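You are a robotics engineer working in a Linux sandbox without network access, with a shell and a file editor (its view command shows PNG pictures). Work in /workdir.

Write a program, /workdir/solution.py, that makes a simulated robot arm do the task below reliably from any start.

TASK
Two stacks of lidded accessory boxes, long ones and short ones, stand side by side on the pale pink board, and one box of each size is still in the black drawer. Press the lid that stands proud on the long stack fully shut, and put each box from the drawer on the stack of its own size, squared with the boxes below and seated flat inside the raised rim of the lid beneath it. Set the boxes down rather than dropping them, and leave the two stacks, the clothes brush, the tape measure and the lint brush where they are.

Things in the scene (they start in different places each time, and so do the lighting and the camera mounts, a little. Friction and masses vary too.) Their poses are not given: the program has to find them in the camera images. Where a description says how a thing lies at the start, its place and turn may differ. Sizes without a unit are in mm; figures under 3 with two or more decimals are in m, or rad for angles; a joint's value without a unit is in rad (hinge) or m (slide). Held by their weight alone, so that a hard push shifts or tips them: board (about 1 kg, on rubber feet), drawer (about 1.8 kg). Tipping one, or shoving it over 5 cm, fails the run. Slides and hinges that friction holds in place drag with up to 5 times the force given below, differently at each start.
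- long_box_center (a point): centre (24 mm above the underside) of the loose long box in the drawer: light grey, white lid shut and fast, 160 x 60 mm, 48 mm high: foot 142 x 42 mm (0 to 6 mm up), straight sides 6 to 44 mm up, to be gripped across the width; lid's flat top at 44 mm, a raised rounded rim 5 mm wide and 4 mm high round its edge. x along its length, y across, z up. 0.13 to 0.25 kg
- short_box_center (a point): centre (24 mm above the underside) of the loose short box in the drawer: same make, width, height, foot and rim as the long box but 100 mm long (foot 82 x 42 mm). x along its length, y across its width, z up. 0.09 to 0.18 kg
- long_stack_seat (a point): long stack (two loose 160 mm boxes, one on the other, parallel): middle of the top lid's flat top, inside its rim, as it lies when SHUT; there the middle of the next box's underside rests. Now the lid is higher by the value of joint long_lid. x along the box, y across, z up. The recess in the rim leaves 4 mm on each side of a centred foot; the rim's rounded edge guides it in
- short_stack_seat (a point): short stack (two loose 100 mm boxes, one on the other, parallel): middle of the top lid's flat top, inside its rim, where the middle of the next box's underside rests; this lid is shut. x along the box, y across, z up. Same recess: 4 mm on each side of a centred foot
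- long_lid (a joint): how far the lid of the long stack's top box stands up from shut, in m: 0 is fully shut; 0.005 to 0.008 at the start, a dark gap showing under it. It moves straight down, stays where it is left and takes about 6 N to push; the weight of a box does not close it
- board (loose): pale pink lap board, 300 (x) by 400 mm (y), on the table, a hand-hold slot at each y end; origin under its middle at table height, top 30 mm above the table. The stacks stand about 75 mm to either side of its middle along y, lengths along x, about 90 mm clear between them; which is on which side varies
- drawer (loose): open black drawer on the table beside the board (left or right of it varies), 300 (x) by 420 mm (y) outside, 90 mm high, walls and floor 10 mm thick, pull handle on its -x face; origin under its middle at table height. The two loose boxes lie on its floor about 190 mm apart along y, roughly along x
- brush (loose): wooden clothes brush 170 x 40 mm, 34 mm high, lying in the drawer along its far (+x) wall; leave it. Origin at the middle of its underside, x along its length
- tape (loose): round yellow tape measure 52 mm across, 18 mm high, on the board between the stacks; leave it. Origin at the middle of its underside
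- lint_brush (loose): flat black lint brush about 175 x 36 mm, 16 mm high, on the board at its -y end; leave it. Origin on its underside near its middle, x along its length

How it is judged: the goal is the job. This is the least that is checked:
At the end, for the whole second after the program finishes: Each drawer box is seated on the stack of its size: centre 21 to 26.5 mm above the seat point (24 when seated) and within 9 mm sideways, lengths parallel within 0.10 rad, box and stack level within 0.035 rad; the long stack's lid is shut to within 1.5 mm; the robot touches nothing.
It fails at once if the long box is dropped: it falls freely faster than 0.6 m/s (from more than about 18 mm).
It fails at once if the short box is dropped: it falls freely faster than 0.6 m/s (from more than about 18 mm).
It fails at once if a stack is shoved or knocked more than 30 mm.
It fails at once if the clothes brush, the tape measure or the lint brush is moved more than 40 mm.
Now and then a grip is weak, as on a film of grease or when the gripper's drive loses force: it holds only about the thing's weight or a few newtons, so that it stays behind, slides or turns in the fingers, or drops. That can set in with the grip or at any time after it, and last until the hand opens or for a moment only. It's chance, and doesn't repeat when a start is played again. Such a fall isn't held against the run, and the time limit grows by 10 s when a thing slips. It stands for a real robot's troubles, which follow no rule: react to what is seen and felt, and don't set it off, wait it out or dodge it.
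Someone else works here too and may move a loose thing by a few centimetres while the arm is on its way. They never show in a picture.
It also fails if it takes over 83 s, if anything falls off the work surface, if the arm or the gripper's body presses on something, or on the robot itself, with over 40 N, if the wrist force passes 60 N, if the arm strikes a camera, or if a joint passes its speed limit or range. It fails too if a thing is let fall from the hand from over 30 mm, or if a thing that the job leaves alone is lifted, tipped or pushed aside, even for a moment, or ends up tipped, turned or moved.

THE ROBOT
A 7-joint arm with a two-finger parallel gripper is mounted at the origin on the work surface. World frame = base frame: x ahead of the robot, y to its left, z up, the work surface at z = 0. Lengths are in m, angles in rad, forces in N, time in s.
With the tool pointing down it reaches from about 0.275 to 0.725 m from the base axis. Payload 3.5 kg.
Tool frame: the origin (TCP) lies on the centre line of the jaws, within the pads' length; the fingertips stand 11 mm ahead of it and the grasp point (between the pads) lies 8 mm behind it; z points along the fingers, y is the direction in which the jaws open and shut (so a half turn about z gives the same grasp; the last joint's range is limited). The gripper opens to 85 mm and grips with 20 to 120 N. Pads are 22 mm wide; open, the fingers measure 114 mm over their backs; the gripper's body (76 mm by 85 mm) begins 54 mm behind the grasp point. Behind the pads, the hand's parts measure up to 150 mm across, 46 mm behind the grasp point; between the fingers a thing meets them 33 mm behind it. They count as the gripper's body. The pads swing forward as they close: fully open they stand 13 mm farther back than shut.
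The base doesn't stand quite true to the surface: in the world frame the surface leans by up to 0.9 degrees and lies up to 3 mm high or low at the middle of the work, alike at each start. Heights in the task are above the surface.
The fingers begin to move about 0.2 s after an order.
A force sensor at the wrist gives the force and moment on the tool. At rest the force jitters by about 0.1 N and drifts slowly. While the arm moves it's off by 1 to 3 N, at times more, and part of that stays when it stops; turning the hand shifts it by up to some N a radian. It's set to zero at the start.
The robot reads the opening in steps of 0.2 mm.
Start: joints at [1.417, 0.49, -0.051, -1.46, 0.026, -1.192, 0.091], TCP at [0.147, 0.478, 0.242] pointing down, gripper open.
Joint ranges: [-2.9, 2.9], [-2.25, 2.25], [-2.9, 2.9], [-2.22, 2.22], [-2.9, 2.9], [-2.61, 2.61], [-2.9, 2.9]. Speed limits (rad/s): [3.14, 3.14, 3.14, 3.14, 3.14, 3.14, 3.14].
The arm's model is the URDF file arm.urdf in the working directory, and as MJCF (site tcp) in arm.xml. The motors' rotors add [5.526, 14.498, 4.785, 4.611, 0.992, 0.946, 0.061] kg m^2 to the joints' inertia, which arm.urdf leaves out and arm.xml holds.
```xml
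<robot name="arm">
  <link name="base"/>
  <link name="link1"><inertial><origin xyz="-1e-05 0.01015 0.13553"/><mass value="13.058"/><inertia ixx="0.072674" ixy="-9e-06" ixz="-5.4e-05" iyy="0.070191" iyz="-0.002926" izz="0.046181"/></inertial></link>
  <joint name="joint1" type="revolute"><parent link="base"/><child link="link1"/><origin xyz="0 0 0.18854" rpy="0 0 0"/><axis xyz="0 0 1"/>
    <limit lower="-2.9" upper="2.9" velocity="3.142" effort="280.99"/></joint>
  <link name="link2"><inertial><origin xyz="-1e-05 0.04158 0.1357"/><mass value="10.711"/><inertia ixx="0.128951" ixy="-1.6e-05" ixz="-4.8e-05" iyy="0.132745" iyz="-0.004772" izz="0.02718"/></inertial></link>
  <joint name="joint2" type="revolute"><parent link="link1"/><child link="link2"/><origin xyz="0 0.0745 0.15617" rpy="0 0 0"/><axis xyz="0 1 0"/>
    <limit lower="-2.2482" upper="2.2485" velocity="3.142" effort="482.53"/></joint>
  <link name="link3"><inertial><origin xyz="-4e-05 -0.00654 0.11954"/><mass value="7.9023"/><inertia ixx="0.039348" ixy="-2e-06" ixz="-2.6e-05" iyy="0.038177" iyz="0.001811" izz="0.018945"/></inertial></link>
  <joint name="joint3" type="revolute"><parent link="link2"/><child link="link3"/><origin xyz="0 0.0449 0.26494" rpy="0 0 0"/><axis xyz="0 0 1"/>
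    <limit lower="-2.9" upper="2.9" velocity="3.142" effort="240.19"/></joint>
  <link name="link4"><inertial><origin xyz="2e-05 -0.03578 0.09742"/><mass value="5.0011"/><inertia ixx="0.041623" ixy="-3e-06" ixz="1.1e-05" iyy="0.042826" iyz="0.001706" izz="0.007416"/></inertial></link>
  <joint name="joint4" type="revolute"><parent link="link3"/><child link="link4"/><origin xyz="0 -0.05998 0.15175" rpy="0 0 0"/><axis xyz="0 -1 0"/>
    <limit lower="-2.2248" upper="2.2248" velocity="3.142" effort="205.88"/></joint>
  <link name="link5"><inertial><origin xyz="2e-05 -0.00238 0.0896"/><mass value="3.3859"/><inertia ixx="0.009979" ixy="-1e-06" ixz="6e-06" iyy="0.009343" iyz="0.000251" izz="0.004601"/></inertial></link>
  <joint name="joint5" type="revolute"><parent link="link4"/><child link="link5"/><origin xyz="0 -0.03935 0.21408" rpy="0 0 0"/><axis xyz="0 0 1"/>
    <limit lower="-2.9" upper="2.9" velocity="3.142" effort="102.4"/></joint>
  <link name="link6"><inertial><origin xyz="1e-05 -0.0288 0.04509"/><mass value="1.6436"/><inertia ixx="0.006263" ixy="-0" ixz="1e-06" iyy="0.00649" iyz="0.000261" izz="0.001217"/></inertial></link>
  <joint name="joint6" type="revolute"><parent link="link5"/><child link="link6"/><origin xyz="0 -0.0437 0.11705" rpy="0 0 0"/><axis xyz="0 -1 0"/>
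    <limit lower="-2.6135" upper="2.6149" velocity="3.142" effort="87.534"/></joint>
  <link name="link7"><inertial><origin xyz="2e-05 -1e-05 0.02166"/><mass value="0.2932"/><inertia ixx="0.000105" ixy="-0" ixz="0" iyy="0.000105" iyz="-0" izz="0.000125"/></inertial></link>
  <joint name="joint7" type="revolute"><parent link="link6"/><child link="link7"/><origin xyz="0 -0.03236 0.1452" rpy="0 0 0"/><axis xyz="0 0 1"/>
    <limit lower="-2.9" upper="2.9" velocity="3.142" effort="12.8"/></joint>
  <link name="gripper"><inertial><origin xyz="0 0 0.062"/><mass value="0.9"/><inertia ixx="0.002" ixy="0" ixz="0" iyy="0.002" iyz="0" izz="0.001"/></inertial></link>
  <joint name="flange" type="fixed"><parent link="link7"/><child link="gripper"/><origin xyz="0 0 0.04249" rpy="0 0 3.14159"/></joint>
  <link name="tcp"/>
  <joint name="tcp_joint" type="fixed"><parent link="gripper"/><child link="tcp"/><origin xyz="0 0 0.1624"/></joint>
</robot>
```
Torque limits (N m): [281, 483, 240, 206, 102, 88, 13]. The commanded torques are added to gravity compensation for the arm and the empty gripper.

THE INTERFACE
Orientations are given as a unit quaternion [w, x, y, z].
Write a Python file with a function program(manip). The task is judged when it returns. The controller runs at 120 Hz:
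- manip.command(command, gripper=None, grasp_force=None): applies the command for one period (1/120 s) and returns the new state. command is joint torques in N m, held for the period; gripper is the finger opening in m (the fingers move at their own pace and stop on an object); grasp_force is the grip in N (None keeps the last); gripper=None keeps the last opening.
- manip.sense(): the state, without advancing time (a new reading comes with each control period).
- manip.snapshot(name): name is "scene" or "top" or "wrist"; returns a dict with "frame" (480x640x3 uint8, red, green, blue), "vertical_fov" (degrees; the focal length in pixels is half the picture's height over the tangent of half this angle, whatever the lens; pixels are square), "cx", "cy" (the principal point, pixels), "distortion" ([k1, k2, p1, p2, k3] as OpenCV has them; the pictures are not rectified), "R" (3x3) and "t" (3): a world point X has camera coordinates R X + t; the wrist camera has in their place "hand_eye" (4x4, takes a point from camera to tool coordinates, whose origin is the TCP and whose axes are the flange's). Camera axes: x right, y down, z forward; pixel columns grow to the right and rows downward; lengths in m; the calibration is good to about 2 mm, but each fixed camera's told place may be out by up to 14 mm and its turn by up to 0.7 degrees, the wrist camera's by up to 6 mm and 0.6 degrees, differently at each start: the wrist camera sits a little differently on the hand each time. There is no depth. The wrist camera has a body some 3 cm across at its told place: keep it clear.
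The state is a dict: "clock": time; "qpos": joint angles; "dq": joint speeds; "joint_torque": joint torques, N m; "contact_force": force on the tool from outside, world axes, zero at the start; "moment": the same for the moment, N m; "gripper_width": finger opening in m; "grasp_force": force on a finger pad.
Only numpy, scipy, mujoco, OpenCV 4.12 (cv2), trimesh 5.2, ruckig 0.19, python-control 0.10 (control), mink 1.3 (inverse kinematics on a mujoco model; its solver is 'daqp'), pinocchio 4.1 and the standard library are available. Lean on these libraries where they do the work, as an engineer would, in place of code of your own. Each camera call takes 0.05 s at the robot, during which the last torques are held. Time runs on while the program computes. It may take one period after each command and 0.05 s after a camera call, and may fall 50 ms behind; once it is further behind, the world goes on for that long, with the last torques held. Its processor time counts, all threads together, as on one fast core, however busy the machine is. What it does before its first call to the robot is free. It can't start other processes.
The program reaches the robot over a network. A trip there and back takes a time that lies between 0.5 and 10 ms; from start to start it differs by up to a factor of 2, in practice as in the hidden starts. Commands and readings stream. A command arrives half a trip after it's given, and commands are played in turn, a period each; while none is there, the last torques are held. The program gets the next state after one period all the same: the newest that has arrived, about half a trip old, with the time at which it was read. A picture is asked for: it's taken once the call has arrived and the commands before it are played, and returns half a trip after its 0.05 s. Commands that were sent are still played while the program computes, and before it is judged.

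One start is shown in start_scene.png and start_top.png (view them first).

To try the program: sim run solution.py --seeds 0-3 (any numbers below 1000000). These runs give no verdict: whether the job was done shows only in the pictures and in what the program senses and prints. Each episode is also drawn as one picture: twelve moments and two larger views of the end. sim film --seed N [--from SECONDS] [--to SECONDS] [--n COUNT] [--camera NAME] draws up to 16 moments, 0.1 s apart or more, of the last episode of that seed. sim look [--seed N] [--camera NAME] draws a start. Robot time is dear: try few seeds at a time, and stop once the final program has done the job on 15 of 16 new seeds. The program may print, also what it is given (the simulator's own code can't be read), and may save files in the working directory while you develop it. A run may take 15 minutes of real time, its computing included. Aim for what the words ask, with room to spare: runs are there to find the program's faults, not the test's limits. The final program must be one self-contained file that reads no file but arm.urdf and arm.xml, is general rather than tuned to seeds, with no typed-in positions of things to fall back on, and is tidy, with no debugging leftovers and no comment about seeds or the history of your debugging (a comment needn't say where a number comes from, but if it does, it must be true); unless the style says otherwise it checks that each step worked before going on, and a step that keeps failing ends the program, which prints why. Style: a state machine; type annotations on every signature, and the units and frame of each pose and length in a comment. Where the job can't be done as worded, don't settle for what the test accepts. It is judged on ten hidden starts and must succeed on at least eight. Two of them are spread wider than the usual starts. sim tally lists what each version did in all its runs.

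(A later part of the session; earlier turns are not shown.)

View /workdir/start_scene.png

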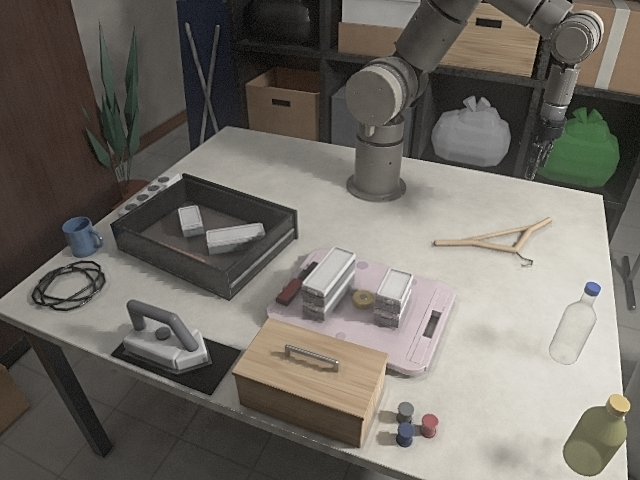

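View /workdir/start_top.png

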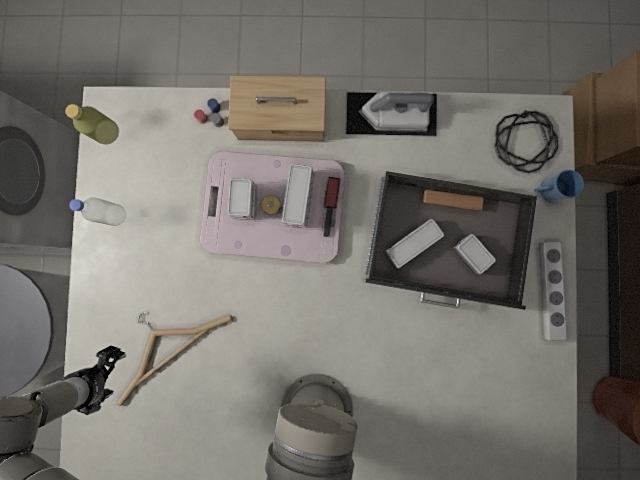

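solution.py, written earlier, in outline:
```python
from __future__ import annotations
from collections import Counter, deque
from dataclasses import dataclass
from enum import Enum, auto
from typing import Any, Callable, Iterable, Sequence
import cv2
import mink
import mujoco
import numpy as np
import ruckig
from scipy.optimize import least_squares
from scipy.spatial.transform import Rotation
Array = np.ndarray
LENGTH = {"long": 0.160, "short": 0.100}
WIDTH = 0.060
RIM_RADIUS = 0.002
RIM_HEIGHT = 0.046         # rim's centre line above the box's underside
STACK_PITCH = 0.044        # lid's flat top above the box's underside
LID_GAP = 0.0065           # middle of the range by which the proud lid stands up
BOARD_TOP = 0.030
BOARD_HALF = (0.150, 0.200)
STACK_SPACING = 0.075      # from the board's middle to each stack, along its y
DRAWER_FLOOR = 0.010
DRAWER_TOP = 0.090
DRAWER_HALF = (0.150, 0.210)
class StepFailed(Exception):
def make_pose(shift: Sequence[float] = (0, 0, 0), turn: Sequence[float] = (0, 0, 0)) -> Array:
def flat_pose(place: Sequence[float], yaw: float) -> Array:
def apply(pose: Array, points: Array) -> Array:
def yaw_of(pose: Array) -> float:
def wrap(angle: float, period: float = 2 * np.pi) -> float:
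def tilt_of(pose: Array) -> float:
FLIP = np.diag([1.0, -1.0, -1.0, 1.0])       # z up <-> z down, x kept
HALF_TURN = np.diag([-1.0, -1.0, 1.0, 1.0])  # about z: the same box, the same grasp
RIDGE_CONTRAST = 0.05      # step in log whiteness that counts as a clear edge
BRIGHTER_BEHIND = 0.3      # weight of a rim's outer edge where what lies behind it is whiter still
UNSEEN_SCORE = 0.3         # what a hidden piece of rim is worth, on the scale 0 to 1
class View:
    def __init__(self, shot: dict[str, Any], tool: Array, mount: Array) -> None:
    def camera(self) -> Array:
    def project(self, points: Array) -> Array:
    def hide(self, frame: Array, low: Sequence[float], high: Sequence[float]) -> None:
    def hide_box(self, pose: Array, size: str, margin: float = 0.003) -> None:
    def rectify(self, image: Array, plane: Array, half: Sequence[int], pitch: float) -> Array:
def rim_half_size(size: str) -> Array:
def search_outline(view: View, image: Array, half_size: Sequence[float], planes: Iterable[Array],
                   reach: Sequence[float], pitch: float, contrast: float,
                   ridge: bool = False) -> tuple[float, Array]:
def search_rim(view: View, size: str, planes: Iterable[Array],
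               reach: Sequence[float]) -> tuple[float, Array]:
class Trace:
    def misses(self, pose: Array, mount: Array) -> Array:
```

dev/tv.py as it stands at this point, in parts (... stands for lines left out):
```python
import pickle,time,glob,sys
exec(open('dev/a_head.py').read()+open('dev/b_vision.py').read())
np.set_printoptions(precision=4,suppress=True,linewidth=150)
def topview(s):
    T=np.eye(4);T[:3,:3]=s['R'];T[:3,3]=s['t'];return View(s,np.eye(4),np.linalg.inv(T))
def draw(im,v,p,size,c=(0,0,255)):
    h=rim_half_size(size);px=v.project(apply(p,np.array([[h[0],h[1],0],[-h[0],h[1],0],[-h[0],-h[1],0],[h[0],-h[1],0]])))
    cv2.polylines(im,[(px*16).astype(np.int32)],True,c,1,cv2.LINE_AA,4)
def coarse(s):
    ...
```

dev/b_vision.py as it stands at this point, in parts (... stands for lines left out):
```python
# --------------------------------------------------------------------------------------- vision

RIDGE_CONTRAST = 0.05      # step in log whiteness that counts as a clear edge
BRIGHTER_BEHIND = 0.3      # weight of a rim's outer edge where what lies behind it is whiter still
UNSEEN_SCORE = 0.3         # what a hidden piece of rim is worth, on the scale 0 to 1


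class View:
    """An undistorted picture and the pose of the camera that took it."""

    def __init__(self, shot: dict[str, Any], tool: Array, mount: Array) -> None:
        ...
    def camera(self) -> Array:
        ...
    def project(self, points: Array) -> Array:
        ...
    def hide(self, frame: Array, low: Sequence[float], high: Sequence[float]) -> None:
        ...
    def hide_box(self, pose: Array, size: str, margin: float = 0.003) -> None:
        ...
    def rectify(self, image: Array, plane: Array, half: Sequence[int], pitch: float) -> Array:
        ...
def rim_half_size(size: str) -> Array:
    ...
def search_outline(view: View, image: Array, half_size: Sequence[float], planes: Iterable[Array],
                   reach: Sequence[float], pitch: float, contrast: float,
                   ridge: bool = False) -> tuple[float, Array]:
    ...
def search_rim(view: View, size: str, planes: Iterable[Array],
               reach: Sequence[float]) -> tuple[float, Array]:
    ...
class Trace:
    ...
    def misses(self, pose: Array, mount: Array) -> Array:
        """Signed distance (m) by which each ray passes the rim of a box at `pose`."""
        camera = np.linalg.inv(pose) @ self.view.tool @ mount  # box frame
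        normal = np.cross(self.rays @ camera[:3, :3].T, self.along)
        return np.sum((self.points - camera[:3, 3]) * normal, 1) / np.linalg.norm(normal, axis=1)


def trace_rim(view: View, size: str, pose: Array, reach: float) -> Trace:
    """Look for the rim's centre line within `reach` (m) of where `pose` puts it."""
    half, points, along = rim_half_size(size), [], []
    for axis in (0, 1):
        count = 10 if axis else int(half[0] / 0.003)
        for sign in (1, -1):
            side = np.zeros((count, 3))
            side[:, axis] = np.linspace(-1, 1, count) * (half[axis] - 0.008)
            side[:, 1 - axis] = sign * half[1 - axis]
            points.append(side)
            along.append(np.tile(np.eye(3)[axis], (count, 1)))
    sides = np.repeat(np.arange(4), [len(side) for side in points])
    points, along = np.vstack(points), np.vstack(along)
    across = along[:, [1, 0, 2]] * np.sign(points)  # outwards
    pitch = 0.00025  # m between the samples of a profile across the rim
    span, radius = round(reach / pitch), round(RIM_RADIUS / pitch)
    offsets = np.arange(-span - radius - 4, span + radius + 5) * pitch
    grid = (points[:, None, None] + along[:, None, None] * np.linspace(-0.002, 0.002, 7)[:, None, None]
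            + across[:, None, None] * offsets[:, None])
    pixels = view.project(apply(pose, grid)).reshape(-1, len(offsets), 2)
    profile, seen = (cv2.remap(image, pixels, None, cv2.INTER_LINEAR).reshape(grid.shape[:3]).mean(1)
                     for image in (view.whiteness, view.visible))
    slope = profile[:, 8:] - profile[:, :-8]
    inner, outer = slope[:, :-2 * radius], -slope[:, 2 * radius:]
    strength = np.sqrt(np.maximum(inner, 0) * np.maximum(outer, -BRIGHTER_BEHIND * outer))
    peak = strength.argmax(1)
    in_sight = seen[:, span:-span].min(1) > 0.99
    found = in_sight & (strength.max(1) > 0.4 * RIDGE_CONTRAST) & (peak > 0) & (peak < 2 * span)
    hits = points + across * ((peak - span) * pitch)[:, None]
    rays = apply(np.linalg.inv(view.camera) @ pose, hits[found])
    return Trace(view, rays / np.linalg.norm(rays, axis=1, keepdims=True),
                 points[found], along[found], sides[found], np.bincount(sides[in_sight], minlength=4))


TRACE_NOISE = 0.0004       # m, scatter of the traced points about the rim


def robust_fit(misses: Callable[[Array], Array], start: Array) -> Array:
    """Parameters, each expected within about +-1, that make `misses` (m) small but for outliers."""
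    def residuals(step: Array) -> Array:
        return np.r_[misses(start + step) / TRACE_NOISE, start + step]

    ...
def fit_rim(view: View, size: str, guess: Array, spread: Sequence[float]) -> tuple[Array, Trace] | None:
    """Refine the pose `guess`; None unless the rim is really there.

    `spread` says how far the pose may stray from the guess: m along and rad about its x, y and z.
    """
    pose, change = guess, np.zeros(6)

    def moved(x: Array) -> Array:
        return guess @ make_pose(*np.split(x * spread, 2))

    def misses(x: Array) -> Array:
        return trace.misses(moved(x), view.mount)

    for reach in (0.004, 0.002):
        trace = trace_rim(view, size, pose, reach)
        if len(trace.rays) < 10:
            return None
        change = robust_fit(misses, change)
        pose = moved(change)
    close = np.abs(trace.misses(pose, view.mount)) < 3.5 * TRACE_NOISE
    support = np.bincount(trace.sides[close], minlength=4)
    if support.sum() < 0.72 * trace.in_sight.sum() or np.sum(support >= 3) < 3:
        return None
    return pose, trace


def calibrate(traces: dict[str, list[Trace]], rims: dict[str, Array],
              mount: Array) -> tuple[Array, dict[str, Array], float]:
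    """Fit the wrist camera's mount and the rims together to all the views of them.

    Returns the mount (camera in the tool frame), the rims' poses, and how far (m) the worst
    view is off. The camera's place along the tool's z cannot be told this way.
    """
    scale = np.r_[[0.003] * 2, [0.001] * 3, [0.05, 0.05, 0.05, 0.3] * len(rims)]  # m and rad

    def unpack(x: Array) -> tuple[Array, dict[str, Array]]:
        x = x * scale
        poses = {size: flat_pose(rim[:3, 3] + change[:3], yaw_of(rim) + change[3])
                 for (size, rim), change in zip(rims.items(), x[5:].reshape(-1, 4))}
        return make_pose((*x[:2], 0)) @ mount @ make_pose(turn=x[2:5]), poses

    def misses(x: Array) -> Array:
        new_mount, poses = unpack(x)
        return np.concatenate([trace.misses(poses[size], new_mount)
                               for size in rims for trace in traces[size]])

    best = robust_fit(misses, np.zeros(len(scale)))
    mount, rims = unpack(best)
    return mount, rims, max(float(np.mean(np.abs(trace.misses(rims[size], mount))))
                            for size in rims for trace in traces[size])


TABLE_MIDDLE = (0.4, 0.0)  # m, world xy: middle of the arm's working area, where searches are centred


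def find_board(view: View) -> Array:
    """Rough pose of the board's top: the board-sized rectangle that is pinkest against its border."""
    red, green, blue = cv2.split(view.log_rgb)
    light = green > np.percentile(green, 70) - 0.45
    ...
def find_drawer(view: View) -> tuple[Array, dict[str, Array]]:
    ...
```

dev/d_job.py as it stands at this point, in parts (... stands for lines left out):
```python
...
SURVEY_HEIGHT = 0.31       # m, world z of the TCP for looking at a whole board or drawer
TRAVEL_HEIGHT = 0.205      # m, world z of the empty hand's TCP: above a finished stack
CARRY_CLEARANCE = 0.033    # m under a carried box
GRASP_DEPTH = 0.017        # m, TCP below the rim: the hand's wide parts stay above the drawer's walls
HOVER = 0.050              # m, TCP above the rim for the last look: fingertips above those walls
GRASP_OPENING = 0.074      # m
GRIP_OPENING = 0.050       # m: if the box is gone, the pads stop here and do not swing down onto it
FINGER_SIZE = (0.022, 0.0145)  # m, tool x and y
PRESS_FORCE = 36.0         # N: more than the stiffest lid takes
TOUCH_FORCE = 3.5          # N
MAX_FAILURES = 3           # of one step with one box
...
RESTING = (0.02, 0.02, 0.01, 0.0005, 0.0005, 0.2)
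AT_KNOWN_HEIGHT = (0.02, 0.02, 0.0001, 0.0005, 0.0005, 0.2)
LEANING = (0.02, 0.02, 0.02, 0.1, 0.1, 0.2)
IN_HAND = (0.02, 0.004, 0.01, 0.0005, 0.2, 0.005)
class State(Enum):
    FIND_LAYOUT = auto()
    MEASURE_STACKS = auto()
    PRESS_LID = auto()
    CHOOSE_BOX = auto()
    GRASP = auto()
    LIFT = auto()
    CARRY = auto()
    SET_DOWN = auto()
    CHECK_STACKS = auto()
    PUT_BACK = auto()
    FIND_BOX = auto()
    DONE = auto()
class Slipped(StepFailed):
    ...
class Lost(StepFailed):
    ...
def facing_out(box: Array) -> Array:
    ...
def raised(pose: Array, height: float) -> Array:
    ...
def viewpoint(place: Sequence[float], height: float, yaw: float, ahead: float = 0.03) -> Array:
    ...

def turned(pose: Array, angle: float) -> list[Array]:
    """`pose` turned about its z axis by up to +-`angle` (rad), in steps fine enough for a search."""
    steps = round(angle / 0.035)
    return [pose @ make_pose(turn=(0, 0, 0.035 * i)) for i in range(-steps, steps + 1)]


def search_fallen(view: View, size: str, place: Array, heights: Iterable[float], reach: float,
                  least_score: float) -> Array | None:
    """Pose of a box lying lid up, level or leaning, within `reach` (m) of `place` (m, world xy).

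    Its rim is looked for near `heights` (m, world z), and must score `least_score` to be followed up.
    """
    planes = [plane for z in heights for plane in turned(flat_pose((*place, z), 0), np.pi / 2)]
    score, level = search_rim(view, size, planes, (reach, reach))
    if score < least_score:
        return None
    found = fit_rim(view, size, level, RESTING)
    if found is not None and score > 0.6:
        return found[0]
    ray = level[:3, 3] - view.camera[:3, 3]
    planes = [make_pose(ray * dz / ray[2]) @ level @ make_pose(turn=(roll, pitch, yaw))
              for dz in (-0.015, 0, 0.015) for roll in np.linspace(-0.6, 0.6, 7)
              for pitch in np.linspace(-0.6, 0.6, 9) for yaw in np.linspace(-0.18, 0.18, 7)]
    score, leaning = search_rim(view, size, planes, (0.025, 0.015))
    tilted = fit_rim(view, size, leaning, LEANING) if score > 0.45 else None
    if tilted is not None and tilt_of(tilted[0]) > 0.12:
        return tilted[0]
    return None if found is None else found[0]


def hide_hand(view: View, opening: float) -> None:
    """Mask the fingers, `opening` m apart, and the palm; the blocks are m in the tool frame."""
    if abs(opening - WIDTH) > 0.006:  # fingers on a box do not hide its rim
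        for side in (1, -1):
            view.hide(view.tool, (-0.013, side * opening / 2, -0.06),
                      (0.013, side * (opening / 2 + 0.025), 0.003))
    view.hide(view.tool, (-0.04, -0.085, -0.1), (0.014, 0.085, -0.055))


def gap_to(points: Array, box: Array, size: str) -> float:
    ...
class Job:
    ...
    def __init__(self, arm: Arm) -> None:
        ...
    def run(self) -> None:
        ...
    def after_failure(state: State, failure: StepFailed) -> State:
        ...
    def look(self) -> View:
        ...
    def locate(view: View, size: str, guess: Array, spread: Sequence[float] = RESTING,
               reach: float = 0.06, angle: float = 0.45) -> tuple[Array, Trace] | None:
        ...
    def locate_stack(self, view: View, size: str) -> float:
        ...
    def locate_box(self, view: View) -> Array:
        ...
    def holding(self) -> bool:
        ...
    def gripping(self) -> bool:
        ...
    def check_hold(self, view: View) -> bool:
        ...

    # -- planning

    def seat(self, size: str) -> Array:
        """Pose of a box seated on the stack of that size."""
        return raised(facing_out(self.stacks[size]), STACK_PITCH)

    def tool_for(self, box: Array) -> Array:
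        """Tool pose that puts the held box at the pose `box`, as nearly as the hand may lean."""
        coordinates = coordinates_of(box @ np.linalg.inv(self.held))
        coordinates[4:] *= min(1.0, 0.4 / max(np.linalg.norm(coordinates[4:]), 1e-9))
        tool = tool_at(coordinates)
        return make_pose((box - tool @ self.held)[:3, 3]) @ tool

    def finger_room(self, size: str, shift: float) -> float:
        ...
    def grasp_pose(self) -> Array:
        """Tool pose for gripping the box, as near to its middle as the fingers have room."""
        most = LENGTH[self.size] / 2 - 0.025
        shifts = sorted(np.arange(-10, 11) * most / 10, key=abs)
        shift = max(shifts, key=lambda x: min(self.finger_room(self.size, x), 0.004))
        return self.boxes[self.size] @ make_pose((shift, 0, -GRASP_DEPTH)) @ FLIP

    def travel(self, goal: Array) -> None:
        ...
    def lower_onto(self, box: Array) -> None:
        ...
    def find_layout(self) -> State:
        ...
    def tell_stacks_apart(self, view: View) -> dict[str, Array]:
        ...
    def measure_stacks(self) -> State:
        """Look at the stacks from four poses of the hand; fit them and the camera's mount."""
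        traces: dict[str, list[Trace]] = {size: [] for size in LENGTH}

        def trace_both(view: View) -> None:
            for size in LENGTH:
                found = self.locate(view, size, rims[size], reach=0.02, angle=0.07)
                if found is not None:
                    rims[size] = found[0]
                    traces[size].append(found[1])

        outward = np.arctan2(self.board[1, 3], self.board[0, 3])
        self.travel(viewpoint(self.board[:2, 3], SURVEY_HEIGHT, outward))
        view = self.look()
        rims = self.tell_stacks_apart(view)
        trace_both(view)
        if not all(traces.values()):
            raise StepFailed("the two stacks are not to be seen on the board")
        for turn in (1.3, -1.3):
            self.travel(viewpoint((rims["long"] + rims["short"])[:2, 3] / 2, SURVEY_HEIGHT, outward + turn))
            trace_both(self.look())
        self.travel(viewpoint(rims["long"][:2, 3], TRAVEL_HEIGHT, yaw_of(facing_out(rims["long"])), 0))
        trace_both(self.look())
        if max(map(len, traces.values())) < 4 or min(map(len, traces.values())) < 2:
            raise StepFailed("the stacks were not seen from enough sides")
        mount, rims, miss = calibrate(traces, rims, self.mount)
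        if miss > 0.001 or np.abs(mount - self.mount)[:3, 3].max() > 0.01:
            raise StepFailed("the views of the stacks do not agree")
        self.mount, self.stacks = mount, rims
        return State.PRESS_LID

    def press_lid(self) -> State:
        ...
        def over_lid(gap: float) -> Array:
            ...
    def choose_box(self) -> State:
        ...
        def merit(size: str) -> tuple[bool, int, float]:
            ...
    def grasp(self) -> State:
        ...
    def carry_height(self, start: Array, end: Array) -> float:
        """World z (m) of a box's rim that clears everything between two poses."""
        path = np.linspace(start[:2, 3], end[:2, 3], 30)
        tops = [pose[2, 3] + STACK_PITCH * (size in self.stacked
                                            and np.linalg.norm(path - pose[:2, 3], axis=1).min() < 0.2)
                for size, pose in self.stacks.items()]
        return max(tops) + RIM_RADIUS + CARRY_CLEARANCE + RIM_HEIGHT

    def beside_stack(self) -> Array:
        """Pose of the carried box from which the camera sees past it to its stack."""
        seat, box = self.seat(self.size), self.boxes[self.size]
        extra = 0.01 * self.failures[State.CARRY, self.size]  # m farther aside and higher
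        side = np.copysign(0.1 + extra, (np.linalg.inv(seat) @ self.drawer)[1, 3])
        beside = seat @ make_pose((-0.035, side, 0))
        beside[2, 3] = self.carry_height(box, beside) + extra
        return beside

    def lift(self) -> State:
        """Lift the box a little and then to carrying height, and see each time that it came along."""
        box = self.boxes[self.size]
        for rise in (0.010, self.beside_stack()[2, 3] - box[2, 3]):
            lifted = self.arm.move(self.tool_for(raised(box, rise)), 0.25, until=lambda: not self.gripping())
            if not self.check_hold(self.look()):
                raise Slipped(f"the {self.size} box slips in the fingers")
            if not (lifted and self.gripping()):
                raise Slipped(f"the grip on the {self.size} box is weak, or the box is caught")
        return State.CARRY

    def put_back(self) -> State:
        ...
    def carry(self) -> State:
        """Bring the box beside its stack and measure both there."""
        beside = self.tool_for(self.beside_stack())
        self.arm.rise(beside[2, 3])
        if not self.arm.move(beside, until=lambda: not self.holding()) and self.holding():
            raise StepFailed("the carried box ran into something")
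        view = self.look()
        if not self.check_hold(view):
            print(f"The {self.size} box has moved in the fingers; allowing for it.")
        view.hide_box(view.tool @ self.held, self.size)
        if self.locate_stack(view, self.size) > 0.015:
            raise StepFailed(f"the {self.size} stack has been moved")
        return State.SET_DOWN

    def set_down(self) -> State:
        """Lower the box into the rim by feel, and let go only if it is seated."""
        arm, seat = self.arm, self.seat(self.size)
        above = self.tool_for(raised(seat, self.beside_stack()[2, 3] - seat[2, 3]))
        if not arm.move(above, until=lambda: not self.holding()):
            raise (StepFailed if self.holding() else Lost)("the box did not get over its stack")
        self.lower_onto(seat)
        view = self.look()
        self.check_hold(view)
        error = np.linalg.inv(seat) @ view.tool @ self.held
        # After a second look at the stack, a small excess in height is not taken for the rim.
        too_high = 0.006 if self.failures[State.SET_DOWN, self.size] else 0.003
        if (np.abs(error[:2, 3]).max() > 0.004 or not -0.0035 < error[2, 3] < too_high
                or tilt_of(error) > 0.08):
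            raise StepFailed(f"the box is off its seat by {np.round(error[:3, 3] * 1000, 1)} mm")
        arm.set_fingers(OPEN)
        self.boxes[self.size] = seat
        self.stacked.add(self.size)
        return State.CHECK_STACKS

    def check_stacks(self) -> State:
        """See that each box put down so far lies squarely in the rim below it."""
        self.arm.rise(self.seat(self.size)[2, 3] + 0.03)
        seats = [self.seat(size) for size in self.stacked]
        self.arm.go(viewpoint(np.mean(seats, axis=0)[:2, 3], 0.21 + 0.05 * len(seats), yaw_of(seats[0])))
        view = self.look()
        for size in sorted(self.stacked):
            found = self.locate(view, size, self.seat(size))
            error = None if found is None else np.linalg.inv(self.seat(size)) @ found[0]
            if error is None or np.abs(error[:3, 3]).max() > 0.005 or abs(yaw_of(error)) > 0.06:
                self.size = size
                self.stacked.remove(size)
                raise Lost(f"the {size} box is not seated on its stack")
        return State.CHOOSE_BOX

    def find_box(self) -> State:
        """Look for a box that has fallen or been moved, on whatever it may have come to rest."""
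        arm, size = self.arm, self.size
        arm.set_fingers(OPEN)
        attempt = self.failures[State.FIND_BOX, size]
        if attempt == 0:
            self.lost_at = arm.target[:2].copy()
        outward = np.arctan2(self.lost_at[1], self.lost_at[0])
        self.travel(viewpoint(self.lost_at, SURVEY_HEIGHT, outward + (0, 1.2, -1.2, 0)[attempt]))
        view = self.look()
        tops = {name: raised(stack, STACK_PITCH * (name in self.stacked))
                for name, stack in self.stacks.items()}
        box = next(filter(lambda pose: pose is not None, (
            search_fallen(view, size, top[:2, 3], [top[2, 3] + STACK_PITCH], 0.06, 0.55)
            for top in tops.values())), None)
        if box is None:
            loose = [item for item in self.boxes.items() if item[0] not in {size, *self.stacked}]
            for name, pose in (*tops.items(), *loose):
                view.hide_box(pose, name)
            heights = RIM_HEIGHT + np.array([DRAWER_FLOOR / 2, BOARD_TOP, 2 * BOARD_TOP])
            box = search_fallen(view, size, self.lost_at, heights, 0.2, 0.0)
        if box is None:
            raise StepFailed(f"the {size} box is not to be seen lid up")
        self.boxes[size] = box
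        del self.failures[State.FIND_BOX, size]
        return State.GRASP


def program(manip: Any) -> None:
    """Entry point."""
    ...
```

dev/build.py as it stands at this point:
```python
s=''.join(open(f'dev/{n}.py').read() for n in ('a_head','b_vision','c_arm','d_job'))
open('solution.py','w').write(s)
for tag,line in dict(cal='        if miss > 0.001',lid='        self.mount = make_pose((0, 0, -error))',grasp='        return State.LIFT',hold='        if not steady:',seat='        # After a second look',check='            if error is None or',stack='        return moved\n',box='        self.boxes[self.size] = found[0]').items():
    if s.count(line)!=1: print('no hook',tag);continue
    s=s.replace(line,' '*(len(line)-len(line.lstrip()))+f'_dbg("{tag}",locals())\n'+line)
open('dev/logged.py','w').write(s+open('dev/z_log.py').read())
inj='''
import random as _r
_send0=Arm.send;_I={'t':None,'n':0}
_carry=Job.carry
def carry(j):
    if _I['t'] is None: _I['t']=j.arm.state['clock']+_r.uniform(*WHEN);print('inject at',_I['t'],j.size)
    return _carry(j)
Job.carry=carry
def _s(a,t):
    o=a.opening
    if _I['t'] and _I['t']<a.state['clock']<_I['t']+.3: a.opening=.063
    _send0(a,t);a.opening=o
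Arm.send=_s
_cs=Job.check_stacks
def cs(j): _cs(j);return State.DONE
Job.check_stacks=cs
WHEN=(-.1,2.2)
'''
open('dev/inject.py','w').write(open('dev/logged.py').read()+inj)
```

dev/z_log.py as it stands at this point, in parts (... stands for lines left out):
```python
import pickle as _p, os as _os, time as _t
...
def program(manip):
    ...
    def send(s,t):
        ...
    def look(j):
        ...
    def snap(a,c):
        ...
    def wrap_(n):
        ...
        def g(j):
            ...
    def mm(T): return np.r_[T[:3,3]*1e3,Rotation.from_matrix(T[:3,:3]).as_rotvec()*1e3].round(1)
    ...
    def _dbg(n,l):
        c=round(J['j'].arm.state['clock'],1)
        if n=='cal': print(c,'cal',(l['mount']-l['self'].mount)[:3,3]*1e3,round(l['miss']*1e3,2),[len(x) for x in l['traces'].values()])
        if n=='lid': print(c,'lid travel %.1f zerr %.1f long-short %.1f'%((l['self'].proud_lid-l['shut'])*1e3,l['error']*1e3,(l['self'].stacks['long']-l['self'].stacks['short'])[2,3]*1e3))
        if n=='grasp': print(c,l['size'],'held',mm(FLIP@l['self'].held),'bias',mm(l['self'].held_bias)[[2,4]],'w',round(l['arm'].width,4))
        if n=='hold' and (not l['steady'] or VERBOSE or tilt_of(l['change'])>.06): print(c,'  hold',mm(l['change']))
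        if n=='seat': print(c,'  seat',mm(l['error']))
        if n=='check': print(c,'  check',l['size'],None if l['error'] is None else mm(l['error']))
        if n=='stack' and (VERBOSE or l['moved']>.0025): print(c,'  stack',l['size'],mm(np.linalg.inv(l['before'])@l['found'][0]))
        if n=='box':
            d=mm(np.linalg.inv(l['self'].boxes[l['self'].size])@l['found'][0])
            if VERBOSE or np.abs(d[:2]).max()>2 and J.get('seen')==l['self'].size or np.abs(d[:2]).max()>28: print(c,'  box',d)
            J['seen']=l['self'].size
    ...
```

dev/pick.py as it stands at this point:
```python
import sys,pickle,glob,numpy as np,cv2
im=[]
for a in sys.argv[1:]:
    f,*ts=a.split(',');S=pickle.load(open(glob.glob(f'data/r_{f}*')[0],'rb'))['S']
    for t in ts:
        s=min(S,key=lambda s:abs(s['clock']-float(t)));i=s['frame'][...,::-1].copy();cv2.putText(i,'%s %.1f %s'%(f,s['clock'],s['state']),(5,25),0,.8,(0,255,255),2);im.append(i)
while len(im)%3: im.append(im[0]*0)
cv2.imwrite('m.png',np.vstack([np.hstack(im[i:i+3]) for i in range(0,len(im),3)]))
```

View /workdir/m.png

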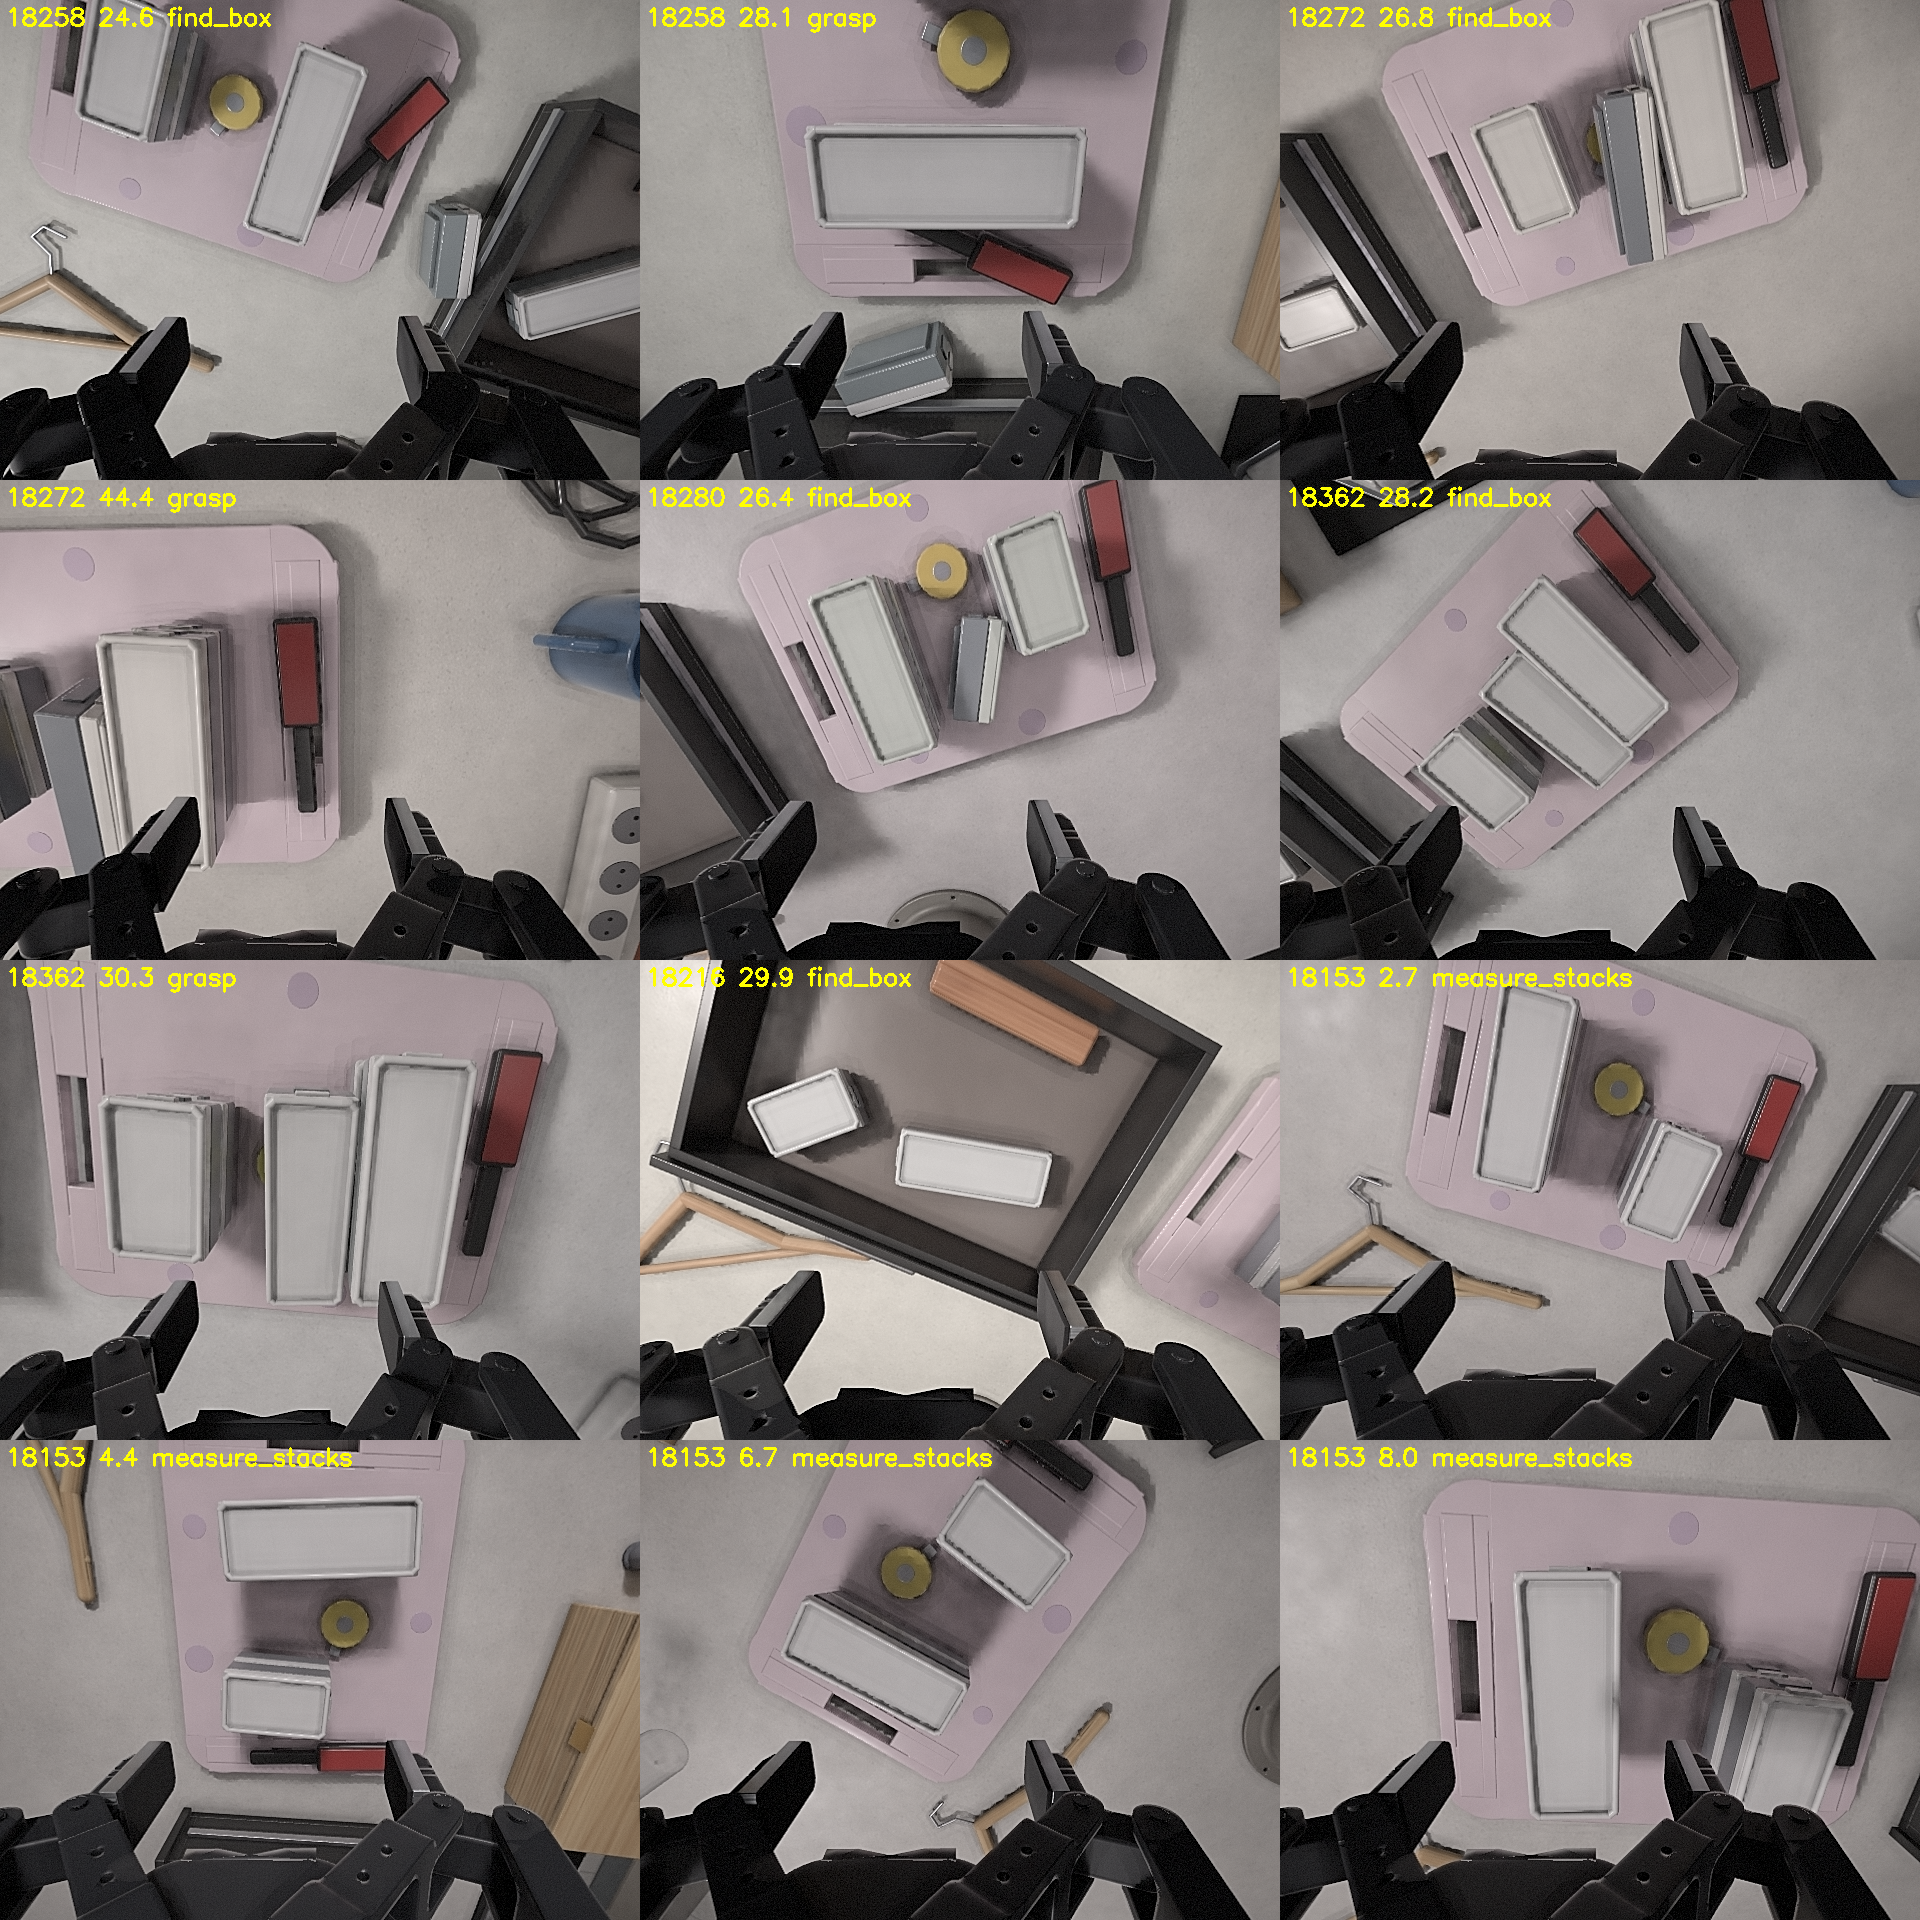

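```bash
cd /workdir; python3 - <<'E'
def sub(s,a,b):
    assert s.count(a)==1,a
    return s.replace(a,b)
s=open('dev/b_vision.py').read()
a=s.index('    close = np.abs(trace.misses');b=s.index("    if support.sum()")
s=s[:a]+"    support = trace.support(pose)\n"+s[b:]
s=sub(s,"\n\ndef trace_rim(",'''
    def support(self, pose: Array) -> Array:
        """How many points on each side agree with a box at `pose`."""
        close = np.abs(self.misses(pose, self.view.mount)) < 3.5 * TRACE_NOISE
        return np.bincount(self.sides[close], minlength=4)

    def whole(self, pose: Array) -> bool:
        """Whether all four sides of a box at `pose` are plainly seen."""
        return bool(np.all(self.support(pose) >= np.maximum(0.65 * self.in_sight, 5)))


def trace_rim(''')
s=sub(s,"TRACE_NOISE = 0.0004       # m, scatter of the traced points about the rim\n\n\n","")
s=sub(s,"UNSEEN_SCORE =","TRACE_NOISE = 0.0004       # m, scatter of the traced points about the rim\nUNSEEN_SCORE =")
a=s.index("def calibrate");b=s.index("TABLE_MIDDLE =")
s=s[:a]+'''def calibrate(traces: list[tuple[str, Trace]], rims: dict[str, Array],
              mount: Array) -> tuple[Array, dict[str, Array], Array]:
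    """Fit the wrist camera's mount and the rims, by size, together to all the traces of them.

    Returns the mount (camera in the tool frame), the rims' poses, and how far (m) each trace is
    off. The camera's place along the tool's z cannot be told this way, and its turn only poorly.
    """
    scale = np.r_[[0.003] * 2, [0.001] * 3, [0.05, 0.05, 0.05, 0.3] * len(rims)]  # m and rad

    def unpack(x: Array) -> tuple[Array, dict[str, Array]]:
        x = x * scale
        poses = {size: flat_pose(rim[:3, 3] + change[:3], yaw_of(rim) + change[3])
                 for (size, rim), change in zip(rims.items(), x[5:].reshape(-1, 4))}
        return make_pose((*x[:2], 0)) @ mount @ make_pose(turn=x[2:5]), poses

    def misses(x: Array) -> list[Array]:
        new_mount, poses = unpack(x)
        return [trace.misses(poses[size], new_mount) for size, trace in traces]

    best = robust_fit(lambda x: np.concatenate(misses(x)), np.zeros(len(scale)))
    return *unpack(best), np.array([np.abs(miss).mean() for miss in misses(best)])


'''+s[b:]
open('dev/b_vision.py','w').write(s)

s=open('dev/d_job.py').read()
s=sub(s,"traces: dict[str, list[Trace]] = {size: [] for size in LENGTH}","traces: list[tuple[str, Trace]] = []")
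s=sub(s,"                if found is not None:\n                    rims[size] = found[0]\n                    traces[size].append(found[1])","                if found is not None:\n                    rims[size] = found[0]\n                    traces.append((size, found[1]))")
s=sub(s,"if not all(traces.values()):","if len(traces) < 2:")
a=s.index("        if max(map(len");b=s.index("        self.mount, self.stacks = mount, rims")
s=s[:a]+'''        while True:
            views = Counter(size for size, _ in traces)
            if len(traces) < 6 or min(views[size] for size in LENGTH) < 2:
                raise StepFailed("too few views of the stacks agree")
            mount, rims, misses = calibrate(traces, rims, self.mount)
            if misses.max() < 0.001:
                break
            del traces[misses.argmax()]
        if np.abs(mount - self.mount)[:3, 3].max() > 0.012:
            raise StepFailed("the views of the stacks put the camera too far from its told place")
'''+s[b:]
a=s.index("def search_fallen");b=s.index("def hide_hand")
s=s[:a]+'''def search_fallen(view: View, size: str, place: Array, heights: Sequence[float],
                  reach: float) -> Array | None:
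    """Pose of a box lying lid up, level or leaning, within `reach` (m) of `place` (m, world xy).

    Its rim is looked for near `heights` (m, world z).
    """
    def confirmed(guess: Array, spread: Sequence[float]) -> Array | None:
        found = fit_rim(view, size, guess, spread)
        sure = found is not None and found[1].whole(found[0]) and abs(found[0] - guess)[2, 3] < 0.018
        return found[0] if sure else None

    planes = [plane for z in heights for plane in turned(flat_pose((*place, z), 0), np.pi / 2)]
    score, guess = search_rim(view, size, planes, (reach, reach))
    level = confirmed(guess, RESTING)
    if score < 0.45 or (level is not None and score > 0.65):
        return level
    ray = guess[:3, 3] - view.camera[:3, 3]
    planes = [make_pose(ray * dz / ray[2]) @ guess @ make_pose(turn=(roll, pitch, yaw))
              for dz in (-0.012, 0, 0.012) for roll in np.linspace(-0.4, 0.4, 5)
              for pitch in np.linspace(-0.45, 0.45, 7) for yaw in np.linspace(-0.12, 0.12, 5)]
    leaning = confirmed(search_rim(view, size, planes, (0.025, 0.015))[1], LEANING)
    return leaning if leaning is not None and 0.12 < tilt_of(leaning) < 0.55 else level


'''+s[b:]
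s=sub(s,"STACK_PITCH], 0.06, 0.55)","STACK_PITCH], 0.06)");s=sub(s,"heights, 0.2, 0.0)","heights, 0.2)")
s=sub(s,"        del self.failures[State.FIND_BOX, size]\n        return State.GRASP\n","""        del self.failures[State.FIND_BOX, size]
        if not self.seated(size, box):
            return State.GRASP
        self.stacked.add(size)
        return State.CHECK_STACKS
""")
s=sub(s,'''            error = None if found is None else np.linalg.inv(self.seat(size)) @ found[0]
            if error is None or np.abs(error[:3, 3]).max() > 0.005 or abs(yaw_of(error)) > 0.06:
''','''            if found is None or not self.seated(size, found[0]):
''')
s=sub(s,"    def tool_for(",'''    def seated(self, size: str, box: Array) -> bool:
        """Whether a box at the pose `box` has its foot inside its stack's rim and is square to it."""
        error = np.linalg.inv(self.seat(size)) @ box
        return (np.abs(error[:3, 3]).max() < 0.0045 and abs(wrap(yaw_of(error), np.pi)) < 0.04
                and tilt_of(error) < 0.03)

    def tool_for(''')
a=s.index("    def beside_stack");b=s.index("    def lift")
s=s[:a]+'''    def retries(self) -> int:
        """How often bringing this box to its seat has failed."""
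        return self.failures[State.CARRY, self.size] + self.failures[State.SET_DOWN, self.size]

    def lookout(self) -> Array:
        """Pose of the carried box from which the camera sees past it to its stack.

        At first that is over the stack with only its end showing, since a box that falls there
        can be picked up again. After a failure it is beside the stack, with all of it showing.
        """
        seat, extra = self.seat(self.size), 0.005 * self.retries()  # m farther aside and higher
        side = np.copysign(0.1 + extra, (np.linalg.inv(seat) @ self.drawer)[1, 3])
        pose = seat @ make_pose((-0.035, side, 0) if extra else (-LENGTH[self.size] / 4, 0, 0))
        pose[2, 3] = self.carry_height(self.boxes[self.size], pose) + extra
        return pose

'''+s[b:]
s=s.replace("self.beside_stack()","self.lookout()").replace("beside = self.tool_for","lookout = self.tool_for").replace("rise(beside[2, 3])","rise(lookout[2, 3])").replace("move(beside, until","move(lookout, until").replace("Bring the box beside its stack","Bring the box to its stack")
s=sub(s,"self.locate_stack(view, self.size) > 0.015","self.locate_stack(view, self.size) > (0.015 if self.retries() else 0.0045)")
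s=sub(s,"        shift = max(shifts, key=lambda x: min(self.finger_room(self.size, x), 0.004))\n","""        shift = max(shifts, key=lambda x: min(self.finger_room(self.size, x), 0.004))
        if self.finger_room(self.size, shift) == 0:
            raise StepFailed(f"there is no room for the fingers beside the {self.size} box")
""")
s=sub(s,'''            raise (StepFailed if self.holding() else Lost)("the box did not get over its stack")
''','''            self.check_hold(self.look())
            raise StepFailed("the carried box ran into something")
''')
open('dev/d_job.py','w').write(s)
s=open('dev/build.py').read()
s=s.replace("'        if miss > 0.001'","'            if misses.max() < 0.001'").replace("'            if error is None or'","'            if found is None or not self.seated'")
open('dev/build.py','w').write(s)
s=open('dev/z_log.py').read()
s=s.replace("round(l['miss']*1e3,2),[len(x) for x in l['traces'].values()]","(l['misses']*1e3).round(2)").replace("None if l['error'] is None else mm(l['error'])","l['found'] and mm(np.linalg.inv(l['self'].seat(l['size']))@l['found'][0])").replace("l['moved']>.0025","l['moved']>.002").replace("np.abs(d[:2]).max()>28","J.get('seen')!=l['self'].size")
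open('dev/z_log.py','w').write(s)
E
python3 dev/build.py
cat > dev/replay.py <<'E'
import sys;sys.path[:0]=['dev','.']
from solution import *
import solution,pickle,glob,time
np.set_printoptions(precision=3,suppress=True,linewidth=170)
class RA:
    def __init__(s,S): s.S=list(S);s.target=np.zeros(6);s.target[:3]=S[0]['T'][:3,3]
    def snapshot(s,n): s.c=s.S.pop(0);s.width=s.c['width'];return s.c
    def tool(s): return s.c['T']
    def __getattr__(s,n): return lambda *a,**k:True
c0=solution.calibrate
def cal(*a): r=c0(*a);print('  ',r[2]*1e3,(r[0]-a[2])[:3,3]*1e3);return r
solution.calibrate=cal
S=[s for s in pickle.load(open(glob.glob('data/r_18153*')[0],'rb'))['S'] if s['name']=='wrist']
for i in (0,4,8):
    j=Job(RA(S[i:]));j.board=S[0]['board'];print(j.measure_stacks())
for f in ('18216','18258','18272','18280','18362'):
    for s in pickle.load(open(glob.glob(f'data/r_{f}*')[0],'rb'))['S']:
        if s['state']!='find_box':continue
        j=Job(RA([s]));j.mount=s['mount'];j.stacks=s['stacks'];j.boxes=s['boxes'];j.size=s['size'];t=time.time()
        try: j.find_box();b=j.boxes[j.size];print(f,s['clock'],b[:3,3],tilt_of(b),j.finger_room(j.size,0),time.time()-t)
        except StepFailed as e: print(f,s['clock'],e,time.time()-t)
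import matplotlib;matplotlib.use('Agg');import matplotlib.pyplot as P
f_,x=P.subplots(3,figsize=(16,9))
for a,(f,t0,t1) in zip(x,[('17837',20,27),('17167',33,39),('18216',19,27)]):
    L=pickle.load(open(glob.glob(f'data/r_{f}*')[0],'rb'))['L'];L=L[(L[:,0]>t0)&(L[:,0]<t1)];a.plot(L[:,0],L[:,18],L[:,0],L[:,17]*1e3,L[:,0],L[:,16])
P.savefig('m1.png')
E
OMP_NUM_THREADS=1 python3 dev/replay.py
```

View /workdir/m1.png

```text
   [0.187 0.331 0.216 0.224 0.254 0.151 0.278 3.02 ] [-5.6  4.9  0. ]
   [0.189 0.329 0.218 0.224 0.251 0.134 0.278] [-5.34   4.453  0.   ]
State.PRESS_LID
   [0.201 0.328 0.227 0.223 0.253 0.133 0.285 3.091] [-5.667  4.929  0.   ]
   [0.197 0.31  0.233 0.23  0.252 0.131 0.277] [-5.444  4.376  0.   ]
State.PRESS_LID
   [0.201 0.328 0.212 0.216 0.251 0.127 0.287 3.084] [-5.738  4.918  0.   ]
   [0.197 0.324 0.213 0.217 0.249 0.122 0.282] [-5.522  4.395  0.   ]
State.PRESS_LID
18216 29.8917 [0.4   0.35  0.063] 1.2795143909292635e-05 0.06347899092128982 3.1340601444244385
18258 24.6417 the short box is not to be seen lid up 4.7750489711761475
18258 30.1 the short box is not to be seen lid up 4.1044580936431885
18258 33.275 the short box is not to be seen lid up 5.098764419555664
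18258 37.0083 the short box is not to be seen lid up 4.960913181304932
18258 42.025 the short box is not to be seen lid up 5.0302746295928955
18258 47.3417 the short box is not to be seen lid up 3.286001443862915
18258 50.75 the short box is not to be seen lid up 3.260106086730957
18272 26.8417 the long box is not to be seen lid up 4.486358165740967
18272 32.0167 [ 0.564 -0.261  0.139] 0.4946006685225836 0.004585371979861225 1.452369213104248
18272 36.1583 the long box is not to be seen lid up 6.591896057128906
18272 41.325 the long box is not to be seen lid up 3.2287917137145996
18280 26.35 the short box is not to be seen lid up 3.1505446434020996
18280 29.7583 the short box is not to be seen lid up 5.100961208343506
18280 33.7 the short box is not to be seen lid up 3.243269681930542
18280 37.1583 the short box is not to be seen lid up 3.731457233428955
18362 28.2333 the long box is not to be seen lid up 6.541524410247803
```

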